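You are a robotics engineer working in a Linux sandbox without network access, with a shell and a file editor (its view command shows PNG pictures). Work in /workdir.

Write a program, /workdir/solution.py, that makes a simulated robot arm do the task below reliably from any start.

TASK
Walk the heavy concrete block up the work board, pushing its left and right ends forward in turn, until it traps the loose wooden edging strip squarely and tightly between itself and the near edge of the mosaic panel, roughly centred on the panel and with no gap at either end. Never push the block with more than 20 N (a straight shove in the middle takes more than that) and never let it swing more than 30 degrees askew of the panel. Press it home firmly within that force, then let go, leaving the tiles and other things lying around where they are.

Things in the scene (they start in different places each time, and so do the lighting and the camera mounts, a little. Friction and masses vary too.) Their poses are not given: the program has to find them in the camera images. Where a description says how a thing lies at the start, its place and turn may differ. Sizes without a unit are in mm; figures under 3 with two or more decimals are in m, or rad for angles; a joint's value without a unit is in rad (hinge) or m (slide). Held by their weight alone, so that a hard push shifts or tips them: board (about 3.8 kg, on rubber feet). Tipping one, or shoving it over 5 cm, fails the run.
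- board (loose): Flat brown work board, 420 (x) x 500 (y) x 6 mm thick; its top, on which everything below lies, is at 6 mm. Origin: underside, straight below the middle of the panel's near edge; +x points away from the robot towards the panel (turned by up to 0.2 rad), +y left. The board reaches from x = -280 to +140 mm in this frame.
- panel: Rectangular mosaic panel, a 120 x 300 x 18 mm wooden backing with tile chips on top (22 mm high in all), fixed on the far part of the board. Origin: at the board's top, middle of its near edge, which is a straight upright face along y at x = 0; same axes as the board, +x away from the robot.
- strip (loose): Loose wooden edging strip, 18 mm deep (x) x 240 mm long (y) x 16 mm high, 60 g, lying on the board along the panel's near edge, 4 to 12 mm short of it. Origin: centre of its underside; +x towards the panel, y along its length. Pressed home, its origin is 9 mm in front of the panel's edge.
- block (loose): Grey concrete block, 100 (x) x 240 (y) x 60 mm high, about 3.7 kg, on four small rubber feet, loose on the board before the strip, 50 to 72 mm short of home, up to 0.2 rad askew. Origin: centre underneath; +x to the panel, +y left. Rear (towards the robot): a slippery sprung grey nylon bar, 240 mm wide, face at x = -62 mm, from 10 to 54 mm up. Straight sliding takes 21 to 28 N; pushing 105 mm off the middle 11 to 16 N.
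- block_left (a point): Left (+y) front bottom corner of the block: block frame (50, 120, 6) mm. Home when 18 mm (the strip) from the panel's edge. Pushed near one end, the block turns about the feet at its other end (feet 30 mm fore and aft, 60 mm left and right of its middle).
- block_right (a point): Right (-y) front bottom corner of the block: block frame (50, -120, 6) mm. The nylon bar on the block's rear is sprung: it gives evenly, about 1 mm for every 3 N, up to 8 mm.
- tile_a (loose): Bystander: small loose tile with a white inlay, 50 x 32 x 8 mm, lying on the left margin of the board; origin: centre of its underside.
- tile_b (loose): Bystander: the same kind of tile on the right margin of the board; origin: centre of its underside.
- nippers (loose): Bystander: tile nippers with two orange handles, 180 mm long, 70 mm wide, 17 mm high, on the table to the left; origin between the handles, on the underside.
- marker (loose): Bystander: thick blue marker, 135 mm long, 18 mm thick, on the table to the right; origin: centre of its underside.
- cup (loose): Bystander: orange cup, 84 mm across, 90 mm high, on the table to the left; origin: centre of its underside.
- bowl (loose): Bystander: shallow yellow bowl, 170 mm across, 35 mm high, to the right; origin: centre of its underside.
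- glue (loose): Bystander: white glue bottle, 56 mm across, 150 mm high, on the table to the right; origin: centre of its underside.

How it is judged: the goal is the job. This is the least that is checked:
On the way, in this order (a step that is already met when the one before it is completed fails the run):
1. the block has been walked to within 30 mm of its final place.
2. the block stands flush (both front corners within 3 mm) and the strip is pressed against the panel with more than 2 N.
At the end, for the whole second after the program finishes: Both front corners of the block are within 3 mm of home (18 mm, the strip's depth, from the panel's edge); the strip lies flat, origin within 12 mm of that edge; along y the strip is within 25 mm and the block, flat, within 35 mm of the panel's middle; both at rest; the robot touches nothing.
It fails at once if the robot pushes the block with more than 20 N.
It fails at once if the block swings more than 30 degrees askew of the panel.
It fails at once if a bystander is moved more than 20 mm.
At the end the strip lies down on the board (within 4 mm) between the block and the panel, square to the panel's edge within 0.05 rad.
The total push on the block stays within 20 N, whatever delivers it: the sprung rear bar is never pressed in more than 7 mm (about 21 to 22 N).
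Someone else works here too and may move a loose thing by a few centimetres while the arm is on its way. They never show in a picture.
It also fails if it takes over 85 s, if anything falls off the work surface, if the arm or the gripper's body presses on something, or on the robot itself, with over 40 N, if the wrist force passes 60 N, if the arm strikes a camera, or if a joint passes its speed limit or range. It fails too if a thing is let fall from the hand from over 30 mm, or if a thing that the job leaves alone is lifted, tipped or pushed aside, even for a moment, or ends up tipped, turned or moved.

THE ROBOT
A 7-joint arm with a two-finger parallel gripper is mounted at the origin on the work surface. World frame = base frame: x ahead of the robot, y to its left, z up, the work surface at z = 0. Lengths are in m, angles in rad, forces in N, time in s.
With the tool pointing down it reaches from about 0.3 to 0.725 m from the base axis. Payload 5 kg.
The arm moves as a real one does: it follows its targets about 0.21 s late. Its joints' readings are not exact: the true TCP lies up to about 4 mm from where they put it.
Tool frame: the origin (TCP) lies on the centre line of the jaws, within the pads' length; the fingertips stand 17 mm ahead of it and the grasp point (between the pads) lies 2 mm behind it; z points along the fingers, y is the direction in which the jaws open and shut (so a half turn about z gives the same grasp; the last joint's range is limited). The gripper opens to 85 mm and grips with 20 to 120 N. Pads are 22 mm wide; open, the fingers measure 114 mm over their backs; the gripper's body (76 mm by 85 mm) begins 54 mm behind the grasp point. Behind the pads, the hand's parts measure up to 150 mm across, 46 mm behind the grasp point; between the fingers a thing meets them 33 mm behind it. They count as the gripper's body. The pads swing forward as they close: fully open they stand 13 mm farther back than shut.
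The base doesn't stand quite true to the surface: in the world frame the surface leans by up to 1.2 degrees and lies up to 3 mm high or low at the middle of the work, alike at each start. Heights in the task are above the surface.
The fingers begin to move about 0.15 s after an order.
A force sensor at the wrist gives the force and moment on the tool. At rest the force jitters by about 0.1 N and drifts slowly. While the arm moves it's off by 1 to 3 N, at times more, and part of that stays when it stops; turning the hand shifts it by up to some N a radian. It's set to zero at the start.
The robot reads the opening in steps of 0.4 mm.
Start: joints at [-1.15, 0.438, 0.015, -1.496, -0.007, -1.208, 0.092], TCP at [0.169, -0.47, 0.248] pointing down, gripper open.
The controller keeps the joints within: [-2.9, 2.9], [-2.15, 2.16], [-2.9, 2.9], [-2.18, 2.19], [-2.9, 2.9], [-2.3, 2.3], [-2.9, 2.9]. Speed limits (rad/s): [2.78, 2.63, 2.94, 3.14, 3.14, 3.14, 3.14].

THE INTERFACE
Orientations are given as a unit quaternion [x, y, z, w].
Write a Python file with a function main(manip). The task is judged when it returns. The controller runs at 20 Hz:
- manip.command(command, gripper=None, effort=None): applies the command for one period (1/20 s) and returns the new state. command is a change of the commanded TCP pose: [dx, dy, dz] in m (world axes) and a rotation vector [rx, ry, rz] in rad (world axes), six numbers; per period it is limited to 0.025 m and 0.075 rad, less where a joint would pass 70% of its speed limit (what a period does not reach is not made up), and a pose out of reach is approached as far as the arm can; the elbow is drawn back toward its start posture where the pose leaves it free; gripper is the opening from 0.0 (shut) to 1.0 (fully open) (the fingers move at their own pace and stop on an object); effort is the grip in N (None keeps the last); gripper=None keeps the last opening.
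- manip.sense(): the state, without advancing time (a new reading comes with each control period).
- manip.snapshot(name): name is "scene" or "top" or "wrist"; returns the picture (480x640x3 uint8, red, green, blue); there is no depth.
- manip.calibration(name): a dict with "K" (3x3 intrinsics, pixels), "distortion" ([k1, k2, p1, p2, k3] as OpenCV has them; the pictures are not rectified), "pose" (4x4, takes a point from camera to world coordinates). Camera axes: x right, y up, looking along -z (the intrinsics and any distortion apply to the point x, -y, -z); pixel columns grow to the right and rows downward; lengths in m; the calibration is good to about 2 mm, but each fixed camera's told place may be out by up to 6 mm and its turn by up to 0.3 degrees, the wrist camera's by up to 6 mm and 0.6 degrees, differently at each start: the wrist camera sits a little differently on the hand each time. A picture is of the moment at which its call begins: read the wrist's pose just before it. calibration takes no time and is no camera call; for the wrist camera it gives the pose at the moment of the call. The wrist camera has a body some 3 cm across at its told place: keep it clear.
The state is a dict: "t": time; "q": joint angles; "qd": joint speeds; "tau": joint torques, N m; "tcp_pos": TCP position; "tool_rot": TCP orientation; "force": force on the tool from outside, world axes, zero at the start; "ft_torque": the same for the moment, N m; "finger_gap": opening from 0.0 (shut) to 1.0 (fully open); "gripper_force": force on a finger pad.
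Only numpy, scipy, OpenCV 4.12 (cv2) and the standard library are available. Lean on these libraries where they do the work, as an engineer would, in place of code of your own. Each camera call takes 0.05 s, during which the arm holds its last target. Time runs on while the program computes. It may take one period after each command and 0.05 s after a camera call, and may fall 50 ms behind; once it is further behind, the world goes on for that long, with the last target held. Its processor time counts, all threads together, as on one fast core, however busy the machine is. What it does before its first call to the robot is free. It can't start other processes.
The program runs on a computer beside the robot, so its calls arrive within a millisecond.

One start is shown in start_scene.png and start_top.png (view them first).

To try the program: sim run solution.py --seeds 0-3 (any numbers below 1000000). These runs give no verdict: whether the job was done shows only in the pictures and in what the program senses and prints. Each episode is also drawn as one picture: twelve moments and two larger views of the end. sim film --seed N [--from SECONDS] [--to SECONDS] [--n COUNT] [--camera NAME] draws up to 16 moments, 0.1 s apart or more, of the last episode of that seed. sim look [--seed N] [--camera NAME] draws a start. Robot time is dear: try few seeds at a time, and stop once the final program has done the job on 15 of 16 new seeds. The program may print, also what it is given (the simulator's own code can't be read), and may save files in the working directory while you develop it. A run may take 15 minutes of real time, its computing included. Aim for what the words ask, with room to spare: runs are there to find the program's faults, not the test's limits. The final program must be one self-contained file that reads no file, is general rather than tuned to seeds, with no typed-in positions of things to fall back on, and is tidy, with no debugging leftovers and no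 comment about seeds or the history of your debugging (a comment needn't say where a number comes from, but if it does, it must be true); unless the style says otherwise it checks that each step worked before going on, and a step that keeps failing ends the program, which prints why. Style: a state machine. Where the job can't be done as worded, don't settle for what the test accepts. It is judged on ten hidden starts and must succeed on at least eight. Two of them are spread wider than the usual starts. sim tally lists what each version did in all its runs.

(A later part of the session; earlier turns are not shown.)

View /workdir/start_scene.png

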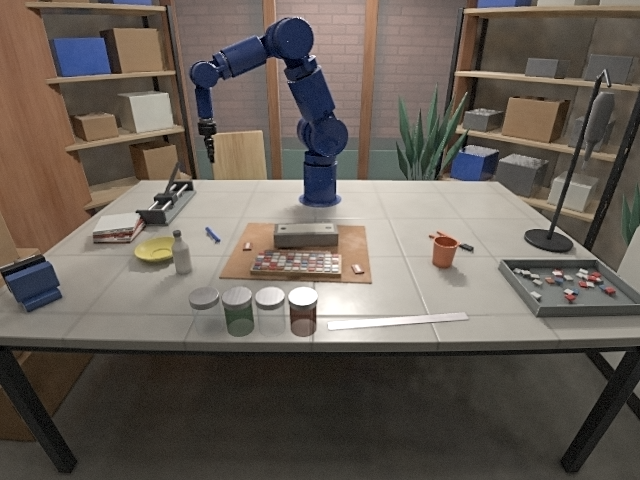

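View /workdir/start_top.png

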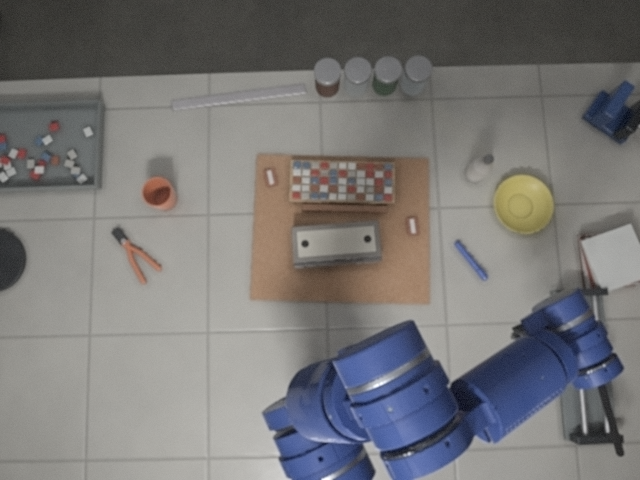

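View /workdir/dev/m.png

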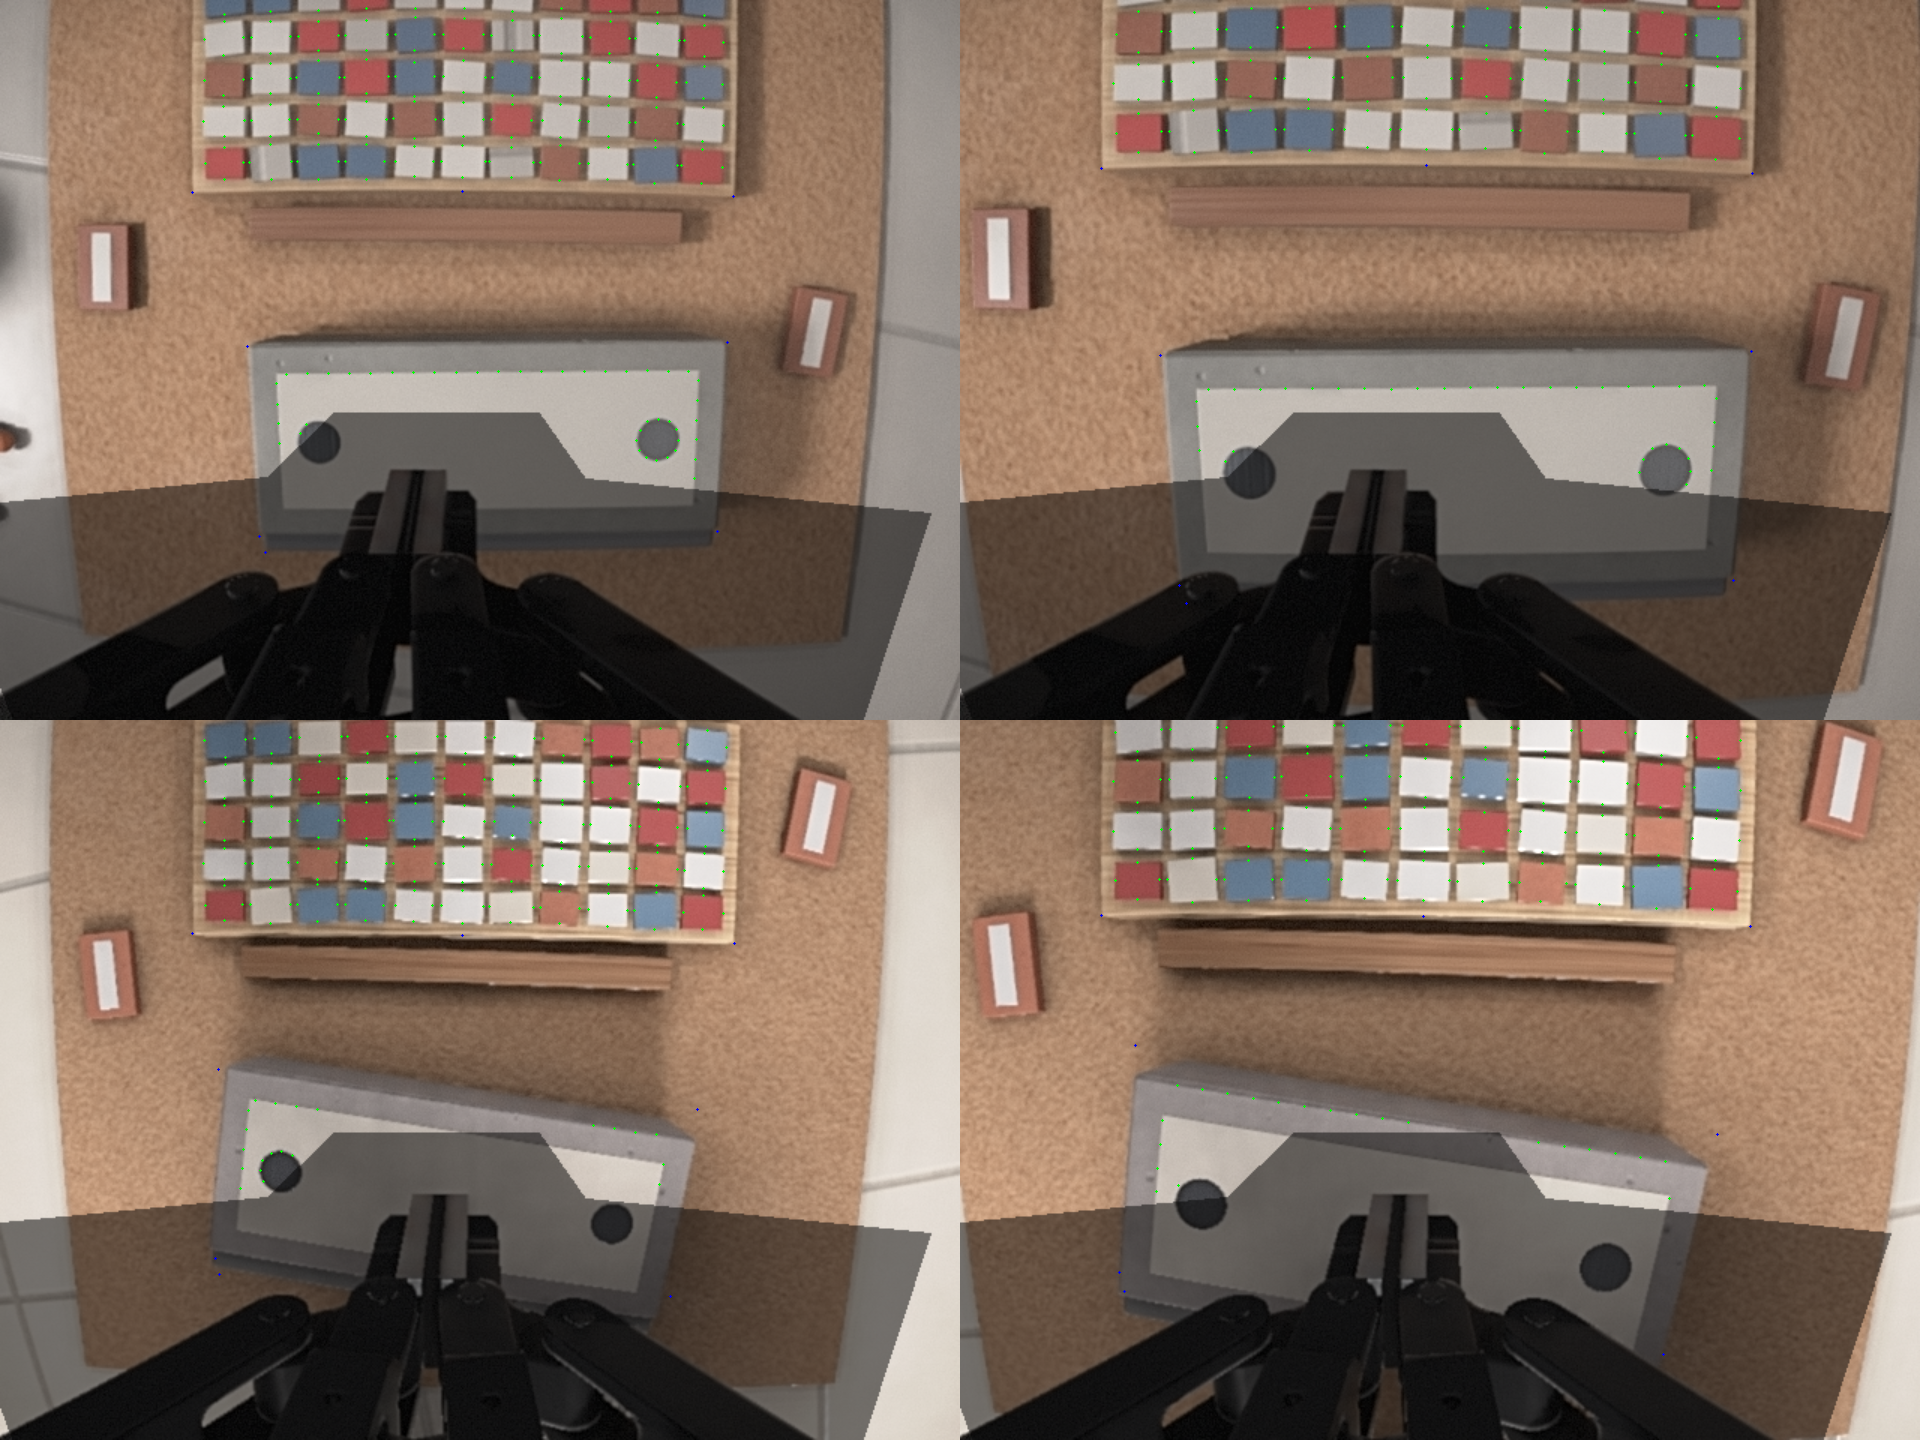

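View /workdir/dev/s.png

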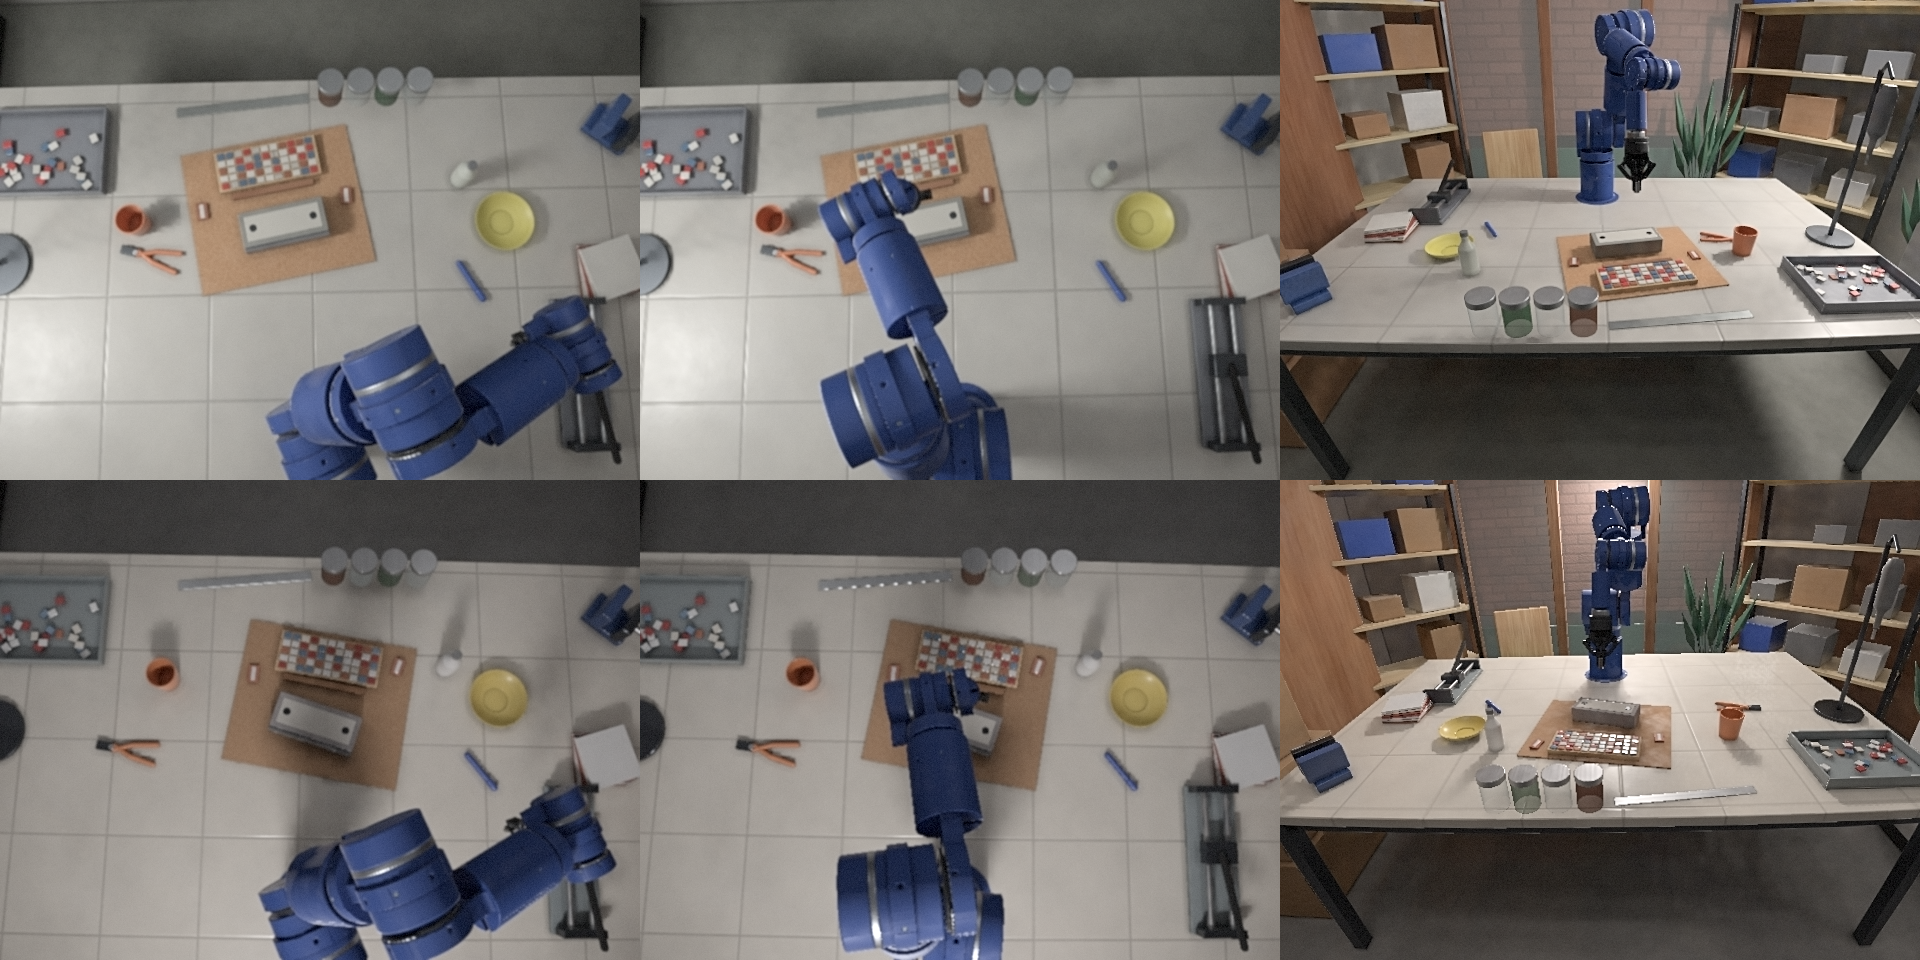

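```bash
cd /workdir/dev; python3 - <<'E'
import re
s=open('tv.py').read()
s=re.sub(r"P.hide\(T,.*\n","P.hide(T,[(.011,k*y,z) for k in(1,-1) for y,z in [(.02,.019),(.022,-.02),(.04,-.02),(.075,-.05),(.075,-.07)][::k]])\n",s)
s=s.replace("V.EdgeFit.confirm=lambda *a:0\n","fe=[]\n")
s=s.replace("            out.append(im)","""            out.append(im)
            v=PlanView(P,B,.016,(-.06,.02),(-.2,.2),.001)
            hue=v.redness/np.maximum(v.warmth,.05);L=np.log(v.light);tx=cv2.blur(np.abs(cv2.Sobel(L,-1,1,0)),(5,3))
            fe.append(np.hstack([np.clip((hue-.4)*600,0,255),np.clip(tx*1000,0,255),np.clip(v.redness*1500,0,255)]))""")
s+="cv2.imwrite('s.png',cv2.resize(np.vstack(fe),None,fx=1.5,fy=1.5))"
open('tv.py','w').write(s)
E
python3 tv.py | grep -v '^ *\[ *[-0-9]'
```

View /workdir/dev/s.png

```text
[[ 0.0013  0.9493  0.3143  0.0798]
a [0.6628 0.1366 0.0005] [-0.0041  0.0054  0.1713] [-0.1286 -0.0146  0.0172] 0.083
   rms 0.4985132594335306 186 187
   rms 0.2486517585298164 66 66
b [0.6632 0.1359 0.0012] [-0.003   0.0102  0.1728] [-0.1289 -0.0142  0.0149] 0.081
   rms 0.4956037043911525 130 130
   rms 0.2486807264363236 58 58
c [0.6636 0.1354 0.0012] [0.0028 0.0077 0.1755] [-0.1283 -0.0137  0.0115] 0.084
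d [0.6634 0.1352 0.0002] [-0.0094 -0.0022  0.1706] [-0.1291 -0.0175  0.0191] 0.082
e [0.664  0.1363 0.0017] [-0.0022  0.0124  0.1713] [-0.129  -0.0135  0.0142] 0.084
[[ 0.0013  0.9493  0.3143  0.0798]
a [ 0.6096 -0.0278  0.0017] [-0.0153  0.0009 -0.1811] [-0.1349  0.0044 -0.1392] 0.084
   rms 0.5003360279681259 210 211
   rms 0.2458163647211815 60 60
b the block is not recognised (23 of 51 edges fit)
c [ 0.6093 -0.0289  0.002 ] [-0.0179  0.0037 -0.1802] [-0.1342  0.0045 -0.1416] 0.083
d the block is not recognised (22 of 39 edges fit)
e [ 0.6112 -0.0282  0.0018] [-0.017  -0.0018 -0.1816] [-0.1352  0.0066 -0.1398] 0.084
Traceback (most recent call last):
  File "/workdir/dev/tv.py", line 29, in <module>
    cv2.imwrite('m.png',np.vstack([np.hstack(out[:2]),np.hstack(out[2:])])[...,::-1])
                        ~~~~~~~~~^^^^^^^^^^^^^^^^^^^^^^^^^^^^^^^^^^^^^^^^^
ValueError: all the input array dimensions except for the concatenation axis must match exactly, but along dimension 1, the array at index 0 has size 1920 and the array at index 1 has size 960
```

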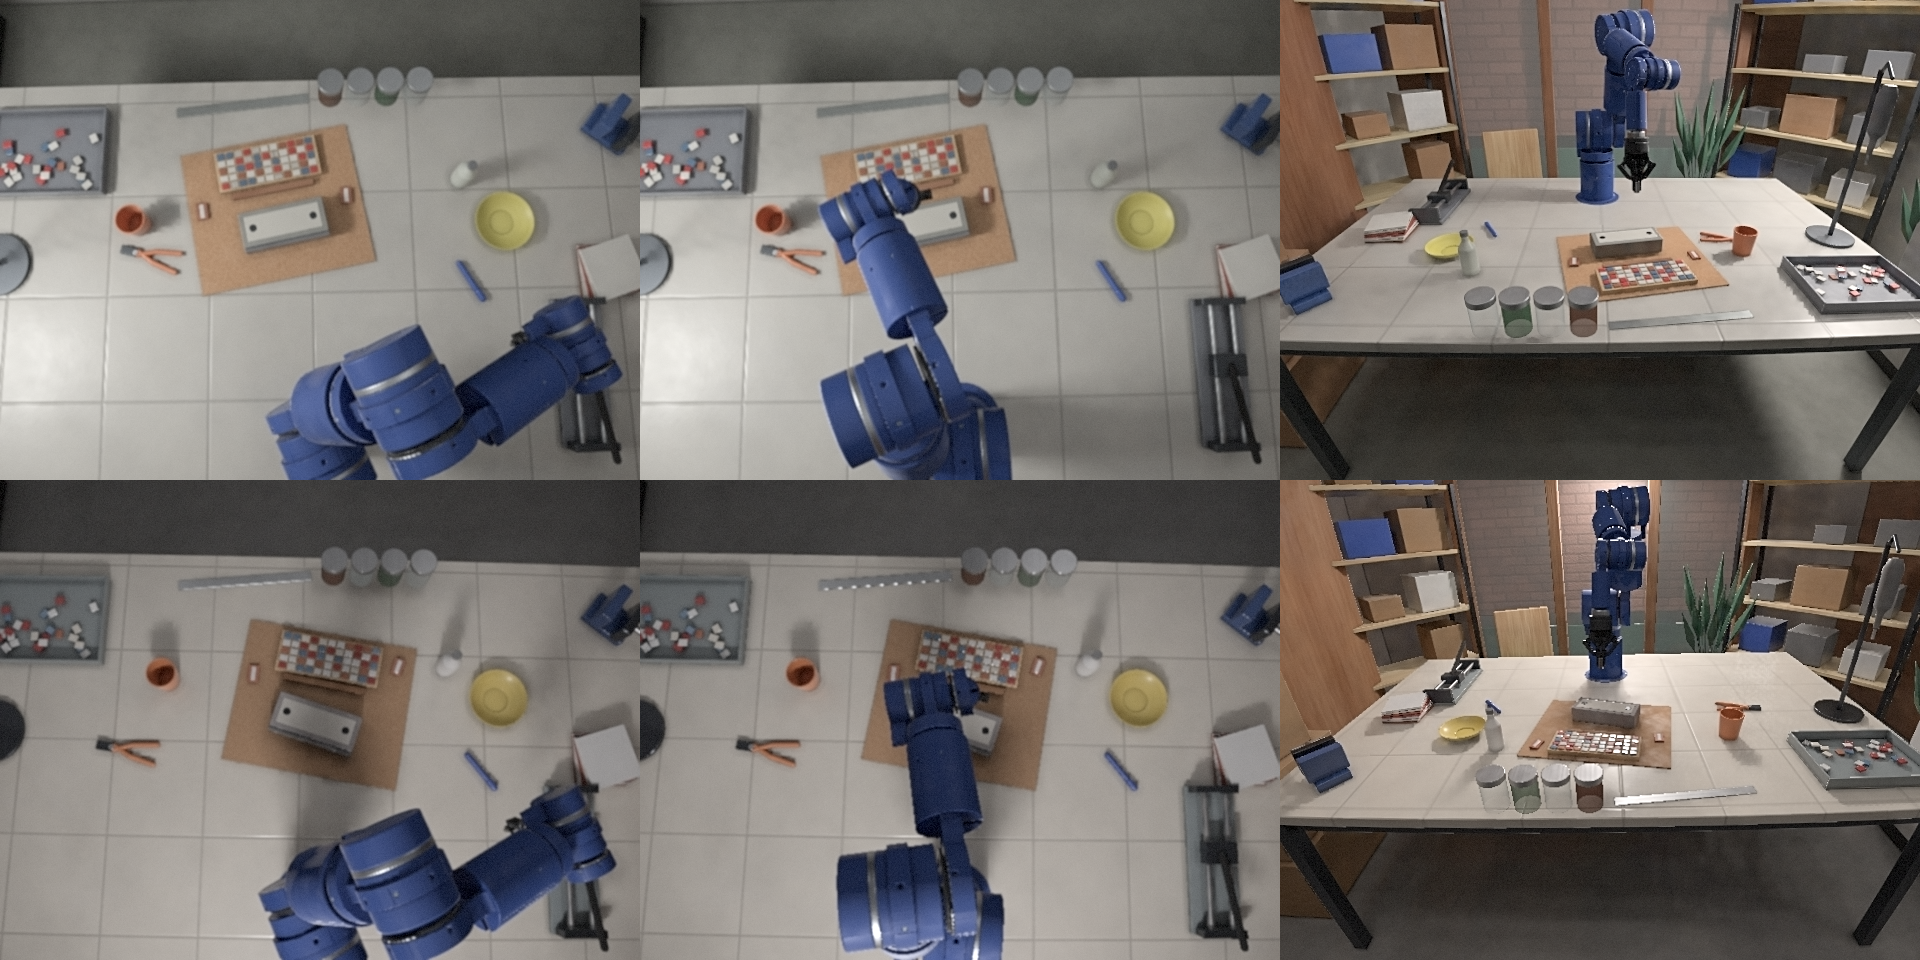

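```bash
cd /workdir/dev; python3 - <<'E'
s=open('vision.py').read()
a=s.index("    def match(");b=s.index("def inside(")
s=s[:a]+'''    def contrast(self, region):
        """From -1 to +1: how much darker or lighter each cell of `region` is than those around it."""
        weight, light = np.float32(region & self.valid), np.log(self.light)
        total, count = (cv2.GaussianBlur(a, (0, 0), 0.008 / self.cell) for a in (light * weight, weight))
        return weight * np.clip(15 * (light - total / (count + 1e-6)), -1, 1)

    def match(self, layers, half_size, yaws):
        """Best pose (x, y, yaw) and its agreement, for `layers` of (feature, pattern(x, y))."""
        rows, cols = np.ceil(np.array(half_size) / self.cell).astype(int)
        features = np.float32(np.dstack([feature * self.valid for feature, _ in layers]))
        features = cv2.copyMakeBorder(features, rows, rows, cols, cols, cv2.BORDER_CONSTANT)
        x, y = np.mgrid[-rows:rows + 1, -cols:cols + 1] * self.cell
        best_score, best_pose = -np.inf, None
        for yaw in yaws:
            c, s = np.cos(yaw), np.sin(yaw)
            template = np.float32(np.dstack([pattern(c * x + s * y, c * y - s * x) for _, pattern in layers]))
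            scores = cv2.matchTemplate(features, template, cv2.TM_CCORR) / np.abs(template).sum()
            _, score, _, (col, row) = cv2.minMaxLoc(scores)
            if score > best_score:
                best_score, best_pose = score, np.array([self.xs[row], self.ys[col], yaw])
        return best_pose, best_score


'''+s[b:]
a=s.index("def board_pattern");b=s.index("def panel_pattern")
s=s[:a]+'''def outline(x, y, half, width):
    """+1 in a band inside a rectangle's edge, -1 in a band outside it."""
    return 2 * inside(x, y, half) - inside(x, y, half, width) - inside(x, y, half, -width)


def board_pattern(x, y):
    return outline(x, y, (np.ptp(BOARD_X) / 2, BOARD_HALF_Y), 0.03)


'''+s[b:]
a=s.index("def block_pattern");b=s.index("def rectangle_edges")
s=s[:a]+'''def block_pattern(x, y):
    return 0.5 * outline(x, y, BLOCK_HALF, 0.012) * (x > -BLOCK_HALF[0])


def plate_pattern(x, y):
    from_dot = np.hypot(x, np.abs(y) - DOT_Y) / DOT_RADIUS
    return outline(x, y, PLATE_HALF, 0.007) + 2.0 * (from_dot < 1.4) - 4.0 * (from_dot < 1)


'''+s[b:]
s=s.replace("view.match(brown, board_pattern,","view.match([(brown, board_pattern)],").replace("view.match(chips, panel_pattern,","view.match([(chips, panel_pattern)],")
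a=s.index("    grey = view.greyness() > 0");b=s.index("    def places(p)")
s=s[:a]+'''    grey = view.greyness()
    pose, _ = view.match([(grey, block_pattern), (view.contrast(grey > 0), plate_pattern)],
                         (0.11, 0.145), np.arange(-0.52, 0.53, 0.04))

'''+s[b:]
open('vision.py','w').write(s)
E
python3 tv.py | grep -v '^ *\[ *[-0-9]'
```

```text
[[ 0.0013  0.9493  0.3143  0.0798]
a [0.6628 0.1366 0.0007] [-0.0031  0.0063  0.1713] [-0.1285 -0.0146  0.0167] 0.168
   rms 0.4993890718566109 186 187
   rms 0.2496516876448151 66 66
b [0.6632 0.1359 0.0013] [-0.0025  0.0102  0.1729] [-0.1288 -0.0142  0.0145] 0.172
   rms 0.4951859665731728 130 130
   rms 0.24821175100582768 58 58
c [0.6636 0.1354 0.0012] [0.0028 0.0077 0.1755] [-0.1283 -0.0137  0.0115] 0.17
d [0.6633 0.1352 0.0003] [-0.0087 -0.0025  0.171 ] [-0.1291 -0.0175  0.0182] 0.174
e [0.664  0.1363 0.0017] [-0.0022  0.0124  0.1713] [-0.129  -0.0135  0.0142] 0.173
[[ 0.0013  0.9493  0.3143  0.0798]
a [ 0.6095 -0.0278  0.0017] [-0.0162  0.0007 -0.1815] [-0.1348  0.0044 -0.1387] 0.168
   rms 0.4968302285699901 209 211
   rms 0.24549668800342073 60 60
b [ 0.6096 -0.0283  0.0021] [-0.0134  0.0049 -0.1807] [-0.1217  0.0027 -0.1336] 0.173
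   rms 0.4917060453858967 162 165
   rms 0.0 31 51
c [ 0.6093 -0.0289  0.002 ] [-0.0179  0.0037 -0.1802] [-0.1342  0.0045 -0.1416] 0.171
d [ 0.6083 -0.0285  0.003 ] [-0.0086  0.0043 -0.1785] [-0.1214  0.0021 -0.1374] 0.173
e the block is not recognised (15 of 30 edges fit)
[ WARN:0@2.265] global loadsave.cpp:1063 imwrite_ Unsupported depth image for selected encoder is fallbacked to CV_8U.
```

```bash
cd /workdir/dev; cat >> tv.py <<'E'

o=[]
for tag,n,c,s,i in pics:
    if n!='wrist' or tag not in 'ab':continue
    P=Picture(i,c);v=PlanView(P,B,.06,(-.25,-.005),(-.2,.2),.002);g=v.greyness()
    x,y=np.meshgrid(v.xs+.13,v.ys,indexing='ij')
    o.append(np.hstack([g,v.contrast(g>0),block_pattern(x,y)+plate_pattern(x,y)]))
a=cv2.imread('s.png',0)
cv2.imwrite('s.png',np.vstack([a,cv2.resize(np.uint8(np.clip(np.vstack(o),-1,1)*127+128),None,fx=3,fy=3)[:,:a.shape[1]]]))
E
python3 tv.py 2>&1| tail -3
```

View /workdir/dev/s.png

```text
c [ 0.6093 -0.0289  0.002 ] [-0.0179  0.0037 -0.1802] [-0.1342  0.0045 -0.1416] 0.168
d [ 0.6083 -0.0285  0.003 ] [-0.0086  0.0043 -0.1785] [-0.1214  0.0021 -0.1374] 0.172
e the block is not recognised (15 of 30 edges fit)
```

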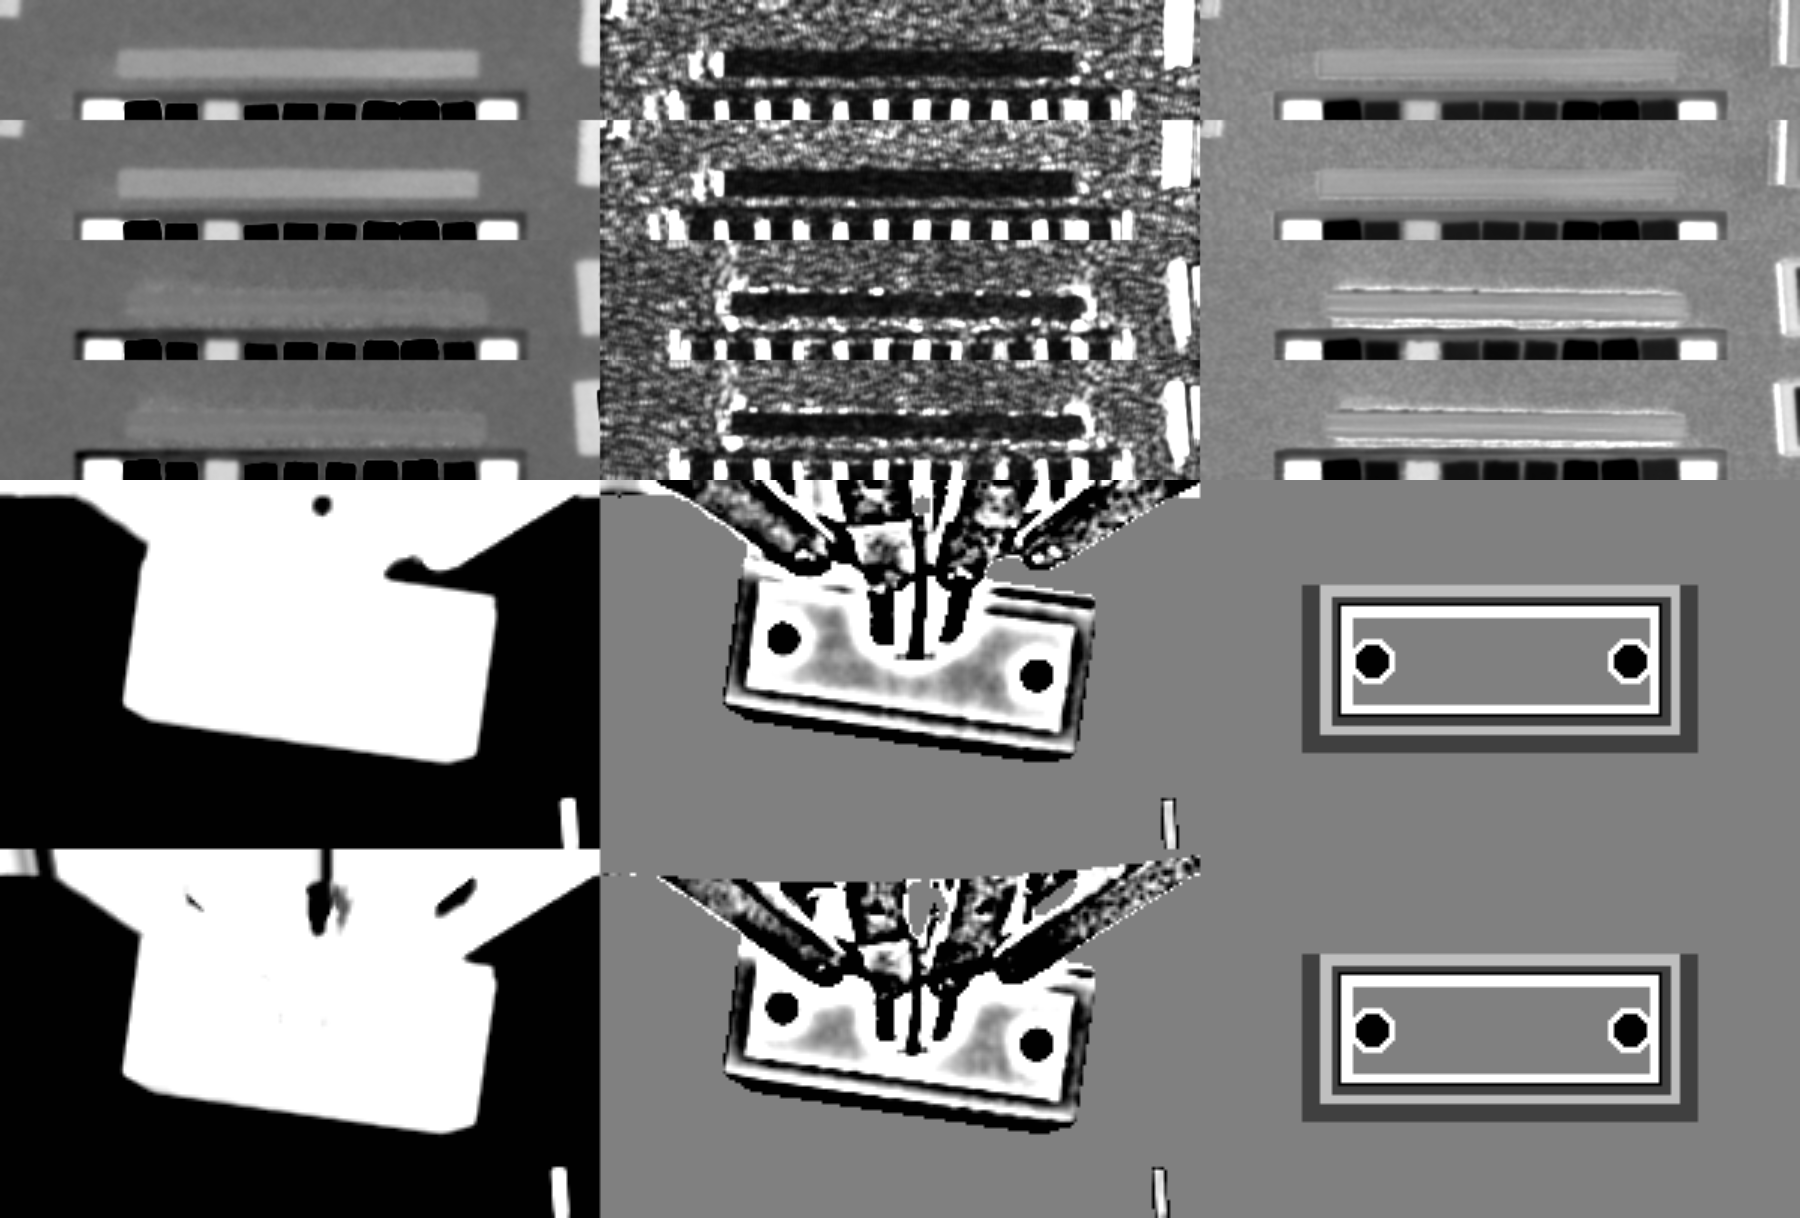

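```bash
cd /workdir/dev; python3 - <<'E'
s=open('vision.py').read()
s=s.replace("return 0.5 * outline(x, y, BLOCK_HALF, 0.012) * (x > -BLOCK_HALF[0])","return outline(x, y, (1.0, BLOCK_HALF[1]), 0.012) * (np.abs(x) < BLOCK_HALF[0])")
s=s.replace("2.0 * (from_dot < 1.4) - 4.0 * (from_dot < 1)","4.0 * (from_dot < 1.4) - 8.0 * (from_dot < 1)")
s=s.replace('''BLOCK_EDGES = np.array(rectangle_edges((0, 0), PLATE_HALF, BLOCK_TOP, (20, 7))
                       + dot_edges(DOT_Y) + dot_edges(-DOT_Y))''','''DOT_EDGES = np.array(dot_edges(DOT_Y) + dot_edges(-DOT_Y))
BLOCK_EDGES = np.vstack([rectangle_edges((0, 0), PLATE_HALF, BLOCK_TOP, (20, 7)), DOT_EDGES])''')
s=s.replace("0.5 * self.in_view","0.6 * self.in_view")
s=s.replace('''def rectangle_edges(''','''def strip_pattern(x, y):
    half = (STRIP_DEPTH / 2, STRIP_HALF_Y)
    ends = outline(x, y, (1.0, STRIP_HALF_Y), 0.015) * (np.abs(x) < half[0] - 0.002)
    return 0.3 * outline(x, y, half, half[0]) + ends


def rectangle_edges(''',1)
s=s.replace('''    panel.confirm(places(p)[0], "panel", 50)
    block.confirm(places(p)[1], "block", 25)
    return places(p)[0], p[6:]
''','''    panel_place, block_place = places(p)
    panel.confirm(panel_place, "panel", 50)
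    block.confirm(block_place, "block", 30)
    EdgeFit(picture, block_place, DOT_EDGES, 0.003).confirm(block_place, "block's pair of dots", 8)
    return panel_place, p[6:]


def find_strip(picture, board):
    """Pose of the strip: unlike the speckled board, its brown top is smooth along its length."""
    view = PlanView(picture, board, STRIP_TOP, (-0.08, 0.0), (-0.21, 0.21), 0.001)
    speckle = cv2.blur(np.abs(cv2.Sobel(np.log(view.light), -1, 1, 0)), (5, 3))
    brown = view.valid & (view.greyness() < 0)
    if not brown.any():
        raise StepFailed("the strip is not in view")
    smooth = np.where(brown, np.clip(2 - 3 * speckle / np.percentile(speckle[brown], 60), -1, 1), -1)
    pose, score = view.match([(smooth, strip_pattern)], (0.045, 0.14), np.arange(-0.2, 0.21, 0.02))
    if score < 0.3:
        raise StepFailed("the strip is not recognised")
    return pose
''')
open('vision.py','w').write(s)
t=open('tv.py').read().replace("round(time.process_time()-t,3))","find_strip(P,B),round(time.process_time()-t,3))")
open('tv.py','w').write(t)
E
python3 tv.py 2>&1| grep -v '^ *\[ *[-0-9]'
```

```text
[ WARN:0@2.946] global loadsave.cpp:1063 imwrite_ Unsupported depth image for selected encoder is fallbacked to CV_8U.
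[[ 0.0013  0.9493  0.3143  0.0798]
a [0.6628 0.1366 0.0007] [-0.0031  0.0063  0.1713] [-0.1285 -0.0146  0.0167] [-0.018 -0.001 -0.   ] 0.244
   rms 0.4993890718566109 186 187
   rms 0.2496516876448151 66 66
b [0.6632 0.1359 0.0013] [-0.0025  0.0102  0.1729] [-0.1288 -0.0142  0.0145] [-0.019 -0.002 -0.   ] 0.237
   rms 0.4951859665731728 130 130
   rms 0.24821175100582768 58 58
c [0.6636 0.1354 0.0012] [0.0028 0.0077 0.1755] [-0.1283 -0.0137  0.0115] [-0.02  -0.003 -0.   ] 0.247
d [0.6633 0.1352 0.0003] [-0.0087 -0.0025  0.171 ] [-0.1291 -0.0175  0.0182] [-0.019 -0.002 -0.   ] 0.242
e [0.664  0.1363 0.0017] [-0.0022  0.0124  0.1713] [-0.129  -0.0135  0.0142] [-0.019 -0.003 -0.   ] 0.247
[[ 0.0013  0.9493  0.3143  0.0798]
a [ 0.6095 -0.0278  0.0017] [-0.0162  0.0007 -0.1815] [-0.1348  0.0044 -0.1387] [-0.017  0.006 -0.   ] 0.243
   rms 0.4968302285699901 209 211
   rms 0.24549668800342073 60 60
b [ 0.6097 -0.0283  0.0021] [-0.0148  0.004  -0.1807] [-0.1351  0.0047 -0.1406] [-0.017  0.006 -0.   ] 0.24
   rms 0.48696322837416245 162 165
   rms 0.24064437062696398 40 40
c [ 0.6093 -0.0289  0.002 ] [-0.0179  0.0037 -0.1802] [-0.1342  0.0045 -0.1416] [-0.017  0.006 -0.   ] 0.263
d [ 0.6085 -0.0286  0.0024] [-0.0114 -0.0031 -0.1787] [-0.1352  0.0029 -0.1405] [-0.016  0.002 -0.   ] 0.258
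e the block is not recognised (27 of 27 edges fit)
```

```bash
cd /workdir/dev; python3 - <<'E'
s=open('vision.py').read()
s=s.replace("import least_squares","import brentq, least_squares")
s=s.replace('''DOT_Y, DOT_RADIUS = 0.086, 0.011
''','''DOT_Y, DOT_RADIUS = 0.086, 0.011
BAR_X, BAR_TOP = -0.062, 0.054
BAR_STIFFNESS = 3000.0
PIVOT_X, PIVOT_Y = 0.010, 0.057         # the block turns about this point at its far end

# Arm and hand
PERIOD = 0.05
NOSE = np.array([0.011, 0.0, 0.017])    # leading edge of the shut fingertips, tool frame
WRIST = np.array([0.0, 0.0, -0.342])    # wrist centre, tool frame
WRIST_MIN_RADIUS = 0.368                # nearer to the base axis, the elbow meets its limit
HAND_OUTLINE = [(NOSE[0], side * y, z) for side in (1, -1) for y, z in
                [(0.02, 0.019), (0.022, -0.02), (0.04, -0.02), (0.075, -0.05), (0.075, -0.07)][::side]]

# Strategy
LOOK_HEIGHT, LOOK_TILT = 0.215, 0.17
HOVER_HEIGHT = 0.085
PUSH_Y = 0.109
LEVER = PUSH_Y + PIVOT_Y
MAX_SKEW = 0.30
FIRST_STANDOFF, STANDOFF = 0.020, 0.010
FAST_PUSH, SLOW_ZONE = 0.020, 0.006
TOUCH_FORCE, PRESS_FORCE, BUMP_FORCE = 4.0, 17.5, 10.0
BLIND_GAP = 0.008                       # smaller gaps are closed by touch, without a look between
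TIGHT_GAP, FLUSH_GAP = 0.0004, 0.0015   # aimed for; accepted in the last picture
BLOCK_OFF_CENTRE, STRIP_OFF_CENTRE = 0.035, 0.025
MAX_FAILURES = 3
LAST_STROKE_TIME, STOP_TIME = 75.0, 81.0
''')
s+='''

def refit_block(picture, board, pose):
    """The block's pose from a close picture, if it still is about where `pose` has it."""
    for reach in (0.008, 0.003):
        block = EdgeFit(picture, board @ flat_frame(pose), BLOCK_EDGES, reach)
        if len(block.points) < 12:
            raise StepFailed("the block is no longer where it was seen")
        pose = least_squares(lambda p: block.misses(board @ flat_frame(p)), pose,
                             loss="cauchy", f_scale=250 * reach, x_scale=0.01, ftol=1e-4).x
    block.confirm(board @ flat_frame(pose), "block", 12)
    return pose


# ---------------------------------------------------------------- walking model

def swing(pose, side, angle):
    """The block's pose after its `side` end has been pushed forward through `angle`."""
    pivot = np.array([PIVOT_X, -side * PIVOT_Y, 0])
    yaw = pose[2] - side * angle
    x, y, _ = carry(flat_frame(pose), pivot) - carry(flat_frame((0, 0, yaw)), pivot)
    return np.array([x, y, yaw])


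def gap(pose, side):
    """How far a front corner is short of home."""
    return -STRIP_DEPTH - carry(flat_frame(pose), (BLOCK_HALF[0], side * BLOCK_HALF[1], 0))[0]


def widest_gap(pose):
    return max(gap(pose, 1), gap(pose, -1))


def angle_to_home(pose, side):
    def left_over(angle):
        return gap(swing(pose, side, angle), side)

    if left_over(0) <= 0:
        return 0.0
    return brentq(left_over, 0, 1, xtol=1e-4) if left_over(1) < 0 else 1.0


def plan_stroke(pose):
    """(side, angle) of the first stroke of the walk that best trades strokes against centring."""
    if widest_gap(pose) < 3 * BLIND_GAP:
        side = 1 if gap(pose, 1) > gap(pose, -1) else -1
        return side, angle_to_home(pose, side)
    plans = []
    for side, left, right in itertools.product((1, -1), *[(0.0, MAX_SKEW / 2, MAX_SKEW)] * 2):
        now, strokes = pose, []
        for _ in range(12):
            angle = min((left if side > 0 else right) + side * now[2], angle_to_home(now, side))
            if angle > 0.02:
                strokes.append((side, angle))
                now = swing(now, side, angle)
            side = -side
            if widest_gap(now) < BLIND_GAP:
                effort = len(strokes) + np.log(max(widest_gap(now), TIGHT_GAP))
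                plans.append((effort + (now[1] / 0.012) ** 2, strokes[0]))
                break
    if not plans:
        raise StepFailed("the block is too far from the panel to walk it there")
    return min(plans)[1]


# ---------------------------------------------------------------- arm

def hand_pose(place, nose, tilt, turn=0.0):
    """TCP pose that puts the nose at a point of `place`, fingers down and tilted towards its +x."""
    rotation = Rotation.from_matrix(place[:3, :3]) * Rotation.from_euler("ZYX", (turn, -tilt, np.pi))
    return carry(place, nose) - rotation.apply(NOSE), rotation


class Arm:
    """Keeps track of the commanded TCP pose and of the force sensor's zero."""

    def __init__(self, manip):
        self.manip = manip
        self.state = manip.sense()
        self.position, self.rotation = self.measured()
        self.readings = deque([np.array(self.state["force"])], maxlen=5)
        self.zero = np.zeros(3)

    def measured(self):
        return np.array(self.state["tcp_pos"]), Rotation.from_quat(self.state["tool_rot"])

    @property
    def force(self):
        return self.readings[-1] - self.zero

    @property
    def lag(self):
        return self.position - self.state["tcp_pos"]

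    def step(self, position, rotation):
        change = np.r_[position - self.position, (rotation * self.rotation.inv()).as_rotvec()]
        self.state = self.manip.command(change, gripper=0.0, effort=60.0)
        self.position, self.rotation = position, rotation
        self.readings.append(np.array(self.state["force"]))

    def move(self, *poses, speed=0.3, guarded=True):
        """Run through `poses` with rounded corners; if guarded, back off from any bump."""
        legs, start, previous = [], 0.0, (self.position, self.rotation)
        for pose in poses:
            shift, turn = pose[0] - previous[0], (pose[1] * previous[1].inv()).as_rotvec()
            duration = 0.3 + max(np.linalg.norm(shift) / speed, np.linalg.norm(turn) / 0.9)
            legs.append((start, duration, shift, turn))
            start, previous = start + duration - 0.15, pose
        trail = [(self.position, self.rotation)]
        for t in np.arange(PERIOD, start + 0.15 + PERIOD, PERIOD):
            position, rotation = trail[0]
            for begin, duration, shift, turn in legs:
                u = np.clip((t - begin) / duration, 0, 1)
                u = u * u * (3 - 2 * u)
                position, rotation = position + u * shift, Rotation.from_rotvec(u * turn) * rotation
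            self.step(position, rotation)
            trail.append((position, rotation))
            if guarded and np.linalg.norm(self.force) > BUMP_FORCE:
                for pose in trail[:-12:-1]:
                    self.step(*pose)
                raise StepFailed("the hand bumped into something")

    def settle(self, periods):
        """Wait for the arm to arrive at the commanded pose."""
        for count in range(1, 30):
            self.step(self.position, self.rotation)
            if count >= periods and np.linalg.norm(self.lag) < 0.004:
                return
        self.position, self.rotation = self.measured()
        raise StepFailed("the arm did not reach its target")

    def tare(self):
        self.zero = np.mean(self.readings, 0)

    def picture(self, camera):
        self.state = self.manip.sense()
        calibration = self.manip.calibration(camera)
        picture = Picture(self.manip.snapshot(camera), calibration)
        if camera == "wrist":
            picture.hide(frame(*self.measured()), HAND_OUTLINE)
        return picture


class Stroke:
    """The hand's path for one push. `travel` is 0 where the nose is expected to meet the bar."""

    def __init__(self, board, pose, side, angle, offset, standoff):
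        self.board, self.pose, self.side, self.angle = board, pose, side, angle
        self.offset, self.standoff = offset, standoff
        self.free_angle = angle_to_home(pose, side)
        self.seats = angle > self.free_angle - SLOW_ZONE / LEVER
        # Fingertips first where the reach allows; near the base the hand must lean over the block.
        for self.tilt in np.arange(0.10, -0.36, -0.01):
            self.height = np.interp(self.tilt, (-0.1, 0.1), (0.038, 0.030))
            position, rotation = self.start()
            if np.hypot(*(position + rotation.apply(WRIST))[:2]) > WRIST_MIN_RADIUS:
                break

    def place(self, swung):
        return self.board @ flat_frame(swing(self.pose, self.side, swung))

    def hand(self, travel, swung=0.0, height=None):
        overhang = max(0.0, -self.tilt) * (BAR_TOP - self.height)
        x = BAR_X - overhang + self.offset + travel - LEVER * swung
        # Turned a little more than the block, the outer pad touches: the longest lever.
        return hand_pose(self.place(swung), (x, self.side * PUSH_Y, height or self.height),
                         self.tilt, -0.06 * self.side)

    def start(self, height=None):
        return self.hand(-self.standoff, height=height)


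# ---------------------------------------------------------------- state machine

class Job:
    """Each state is a method that checks its own result and returns the next state."""

    def __init__(self, manip):
        self.arm = Arm(manip)
        self.board = self.block = self.strip = self.stroke = None
        self.offset = None      # where the bar is felt, relative to where the camera puts it
        self.pressed = set()    # ends pressed home since the block last moved appreciably
        self.failures = 0

    def run(self):
        state = self.survey
        while state:
            try:
                state = state()
            except StepFailed as problem:
                self.failures += 1
                print(f"{state.__name__}: {problem}")
                if state == self.give_up:
                    return
                if self.failures > MAX_FAILURES:
                    print("Stopping: the steps keep failing.")
                    state = self.give_up
                else:
                    state = self.look if self.board is not None else self.survey

    def way_up(self):
        """The waypoint straight above the hand, if the hand is down beside the block."""
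        rise = self.board[2, 3] + HOVER_HEIGHT + NOSE[2] - self.arm.position[2]
        return [(self.arm.position + (0, 0, rise), self.arm.rotation)] if rise > 0.01 else []

    def new_stroke(self, side, angle):
        known = self.offset is not None
        self.stroke = Stroke(self.board, self.block, side, angle,
                             self.offset if known else 0.0, STANDOFF if known else FIRST_STANDOFF)

    def survey(self):
        self.board = find_board(self.arm.picture("top"))
        return self.look

    def look(self):
        x = -0.105 if self.block is None else np.clip(self.block[0], -0.105, -0.07)
        height = LOOK_HEIGHT + 0.02 * self.failures
        self.arm.move(*self.way_up(), hand_pose(self.board, (x, 0, height), LOOK_TILT))
        self.arm.settle(6)
        self.arm.tare()
        picture = self.arm.picture("wrist")
        self.board, self.block = find_panel_and_block(picture, self.board)
        self.strip = find_strip(picture, self.board)
        return self.decide

    def decide(self):
        if len(self.pressed) == 2 and widest_gap(self.block) < FLUSH_GAP:
            return self.report
        if self.arm.state["t"] > LAST_STROKE_TIME:
            print("Stopping: no time is left for another stroke.")
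            return self.report
        self.pressed.clear()
        self.new_stroke(*plan_stroke(self.block))
        return self.descend

    def descend(self):
        """Come down behind the bar, after making sure that nobody has moved the block."""
        self.arm.move(self.stroke.start(HOVER_HEIGHT))
        self.arm.settle(5)
        seen = refit_block(self.arm.picture("wrist"), self.board, self.block)
        end = (BAR_X, self.stroke.side * PUSH_Y, 0)
        if np.linalg.norm(carry(flat_frame(seen), end) - carry(flat_frame(self.block), end)) > 0.008:
            raise StepFailed("the block has been moved")
        self.arm.move(self.stroke.start(), speed=0.15)
        return self.push

    def cross(self):
        """Go along behind the bar to its other end."""
        side = -self.stroke.side
        self.new_stroke(side, angle_to_home(self.block, side))
        self.arm.move(self.stroke.start())
        return self.push

    def push(self):
        """Swing one end forward: through the planned angle, or until it is pressed home."""
        arm, stroke = self.arm, self.stroke
        arm.settle(9)
        arm.tare()
        travel, swung, touch, held, problem = -stroke.standoff, 0.0, None, 0, None
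        while held < 8:
            lag = arm.lag @ stroke.place(swung)[:3, 0]
            force = np.linalg.norm(arm.force)
            moved = travel - lag - force / BAR_STIFFNESS
            if touch is None and force > TOUCH_FORCE:
                touch = moved
            # Where the bar's face will be once the arm has caught up with its target.
            ahead = travel - force / BAR_STIFFNESS - (touch or 0.0)
            if touch is None and travel > 0.015:
                problem = "the bar was not where it was seen"
            elif touch is not None and ahead > LEVER * stroke.free_angle + 0.012:
                problem = "the block met no resistance at home"
            elif arm.state["t"] > STOP_TIME:
                problem = "time has run out"
            if problem or (not stroke.seats and touch is not None and ahead > LEVER * stroke.angle):
                break
            if LEVER * stroke.free_angle - ahead > SLOW_ZONE + lag and force < PRESS_FORCE:
                advance = FAST_PUSH * PERIOD
            else:
                # Advance only by what could not exceed the force even if the block stopped dead.
                room = (PRESS_FORCE - force) / BAR_STIFFNESS - max(lag, 0.0)
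                advance = np.clip(0.5 * room, -0.0005, FAST_PUSH * PERIOD)
            held += force > PRESS_FORCE - 0.7
            travel += advance
            if touch is not None:
                swung = max(swung, min(ahead / LEVER, stroke.free_angle))
            arm.step(*stroke.hand(travel, swung))

        arm.move(stroke.hand(travel - force / BAR_STIFFNESS - STANDOFF, swung), speed=0.06, guarded=False)
        if problem:
            raise StepFailed(problem)
        closed = moved - touch
        self.offset = stroke.offset + touch
        self.block = swing(stroke.pose, stroke.side, stroke.free_angle if held else stroke.angle)
        if held and closed < LEVER * stroke.angle - 0.010:
            raise StepFailed("the block jammed short of home")
        self.failures = 0
        if not held or widest_gap(self.block) > BLIND_GAP:
            return self.look
        self.pressed.add(stroke.side)
        if len(self.pressed) == 2 and widest_gap(self.block) < TIGHT_GAP:
            return self.look
        return self.cross if arm.state["t"] < LAST_STROKE_TIME else self.look

    def report(self):
        centred = abs(self.block[1]) < BLOCK_OFF_CENTRE and abs(self.strip[1]) < STRIP_OFF_CENTRE
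        home = len(self.pressed) == 2 and widest_gap(self.block) < FLUSH_GAP
        print(f"{'Done' if home and centred else 'Not done'}: gaps {1000 * gap(self.block, 1):.1f} mm left, "
              f"{1000 * gap(self.block, -1):.1f} mm right; off centre: block {1000 * self.block[1]:.0f} mm, "
              f"strip {1000 * self.strip[1]:.0f} mm.")

    def give_up(self):
        if self.board is not None and self.way_up():
            self.arm.move(*self.way_up())
            self.arm.settle(4)


def main(manip):
    Job(manip).run()
'''
open('../solution.py','w').write(s)
E
cat > tail.py <<'E'


# ---- dev logging
import pickle, os, time
np.set_printoptions(precision=4,suppress=True,linewidth=200)
def main(manip):
    log=[];pics=[];cur=['']
    job=Job(manip);arm=job.arm
    st=arm.step
    def step(p,r):
        st(p,r);log.append((cur[0],p.copy(),dict(arm.state),arm.force.copy()))
    arm.step=step
    pc=arm.picture
    def picture(n):
        p=pc(n);p2=dict(p.__dict__);p2['image']=np.uint8(p.image);pics.append((cur[0],n,p2,job.board,job.block,arm.state['t']));return p
    arm.picture=picture
    def wrap(n):
        f=getattr(job,n)
        def g():
            cur[0]=n;k=len(log);pred=job.block;off=job.offset
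            r=f();t=arm.state['t']
            if n=='look':print(f'{t:5.1f} look',job.board[:3,3],'blk',job.block,'pred',pred,'gaps %.1f %.1f'%(1e3*gap(job.block,1),1e3*gap(job.block,-1)),'strip',job.strip)
            if n=='push':
                s=job.stroke;F=np.array([np.linalg.norm(l[3]) for l in log[k+9:]])
                print(f'{t:5.1f}   push {s.side:+d} ang {s.angle:.3f} seat {s.seats} tilt {s.tilt:.2f} off {1e3*job.offset:.1f} Fmax {F.max():.1f} Fmed {np.median(F[F>8]):.1f} q4 {min(l[2]["q"][3] for l in log[k:]):.2f} closed {1e3*getattr(job,"closed",0):.2f} Fend {np.round(log[-1][3],1)}')
            return r
        g.__name__=n;setattr(job,n,g)
    for n in('survey','look','descend','cross','push'):wrap(n)
    try: job.run()
    finally:
        name='dev/logs/%d_%d.pkl'%(1e4*pics[0][2]['from_world'][2,3],time.time()%1e5)
        print(name);pickle.dump((log,pics),open(name,'wb'))
E
mkdir -p logs; cat > go.sh <<'E'
cd /workdir; (sed 's/^        closed = moved - touch/        closed = self.closed = moved - touch/' solution.py; cat dev/tail.py) > dev/logged.py; sim run dev/logged.py --seeds $1
E
bash go.sh 1
```

```text
seed 1: ran (84.81 s, 0.71 s of it while the program computed)
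  peaks (forces smoothed over 0.04 s; joint_speed as a share of its limit): {'wrist_N': 16.38, 'joint_speed': 0.31}
  printed:
      3.0 look [0.6629 0.1363 0.001 ] blk [-0.1281 -0.0145  0.0164] pred None gaps 62.1 58.2 strip [-0.019 -0.001 -0.   ]
     10.4   push -1 ang 0.284 seat False tilt 0.10 off 5.9 Fmax 12.6 Fmed 10.7 q4 -1.95 closed 41.80 Fend [ 0.4  0.  -0.1]
     12.0 look [0.6632 0.1359 0.0011] blk [-0.1155 -0.0122  0.298 ] pred [-0.1118 -0.0148  0.3   ] gaps 84.9 14.4 strip [-0.019  0.001 -0.   ]
    push: time has run out
     83.2 look [0.6633 0.1363 0.0006] blk [-0.0964 -0.0098 -0.1742] pred [-0.1155 -0.0122  0.298 ] gaps 8.4 50.0 strip [-0.018  0.002 -0.   ]
    Stopping: no time is left for another stroke.
    Not done: gaps 8.4 mm left, 50.0 mm right; off centre: block -10 mm, strip 2 mm.
    dev/logs/14776_24524.pkl
seed 1 drawn, picture: /workdir/pics/film_4_1.png
1 run
```

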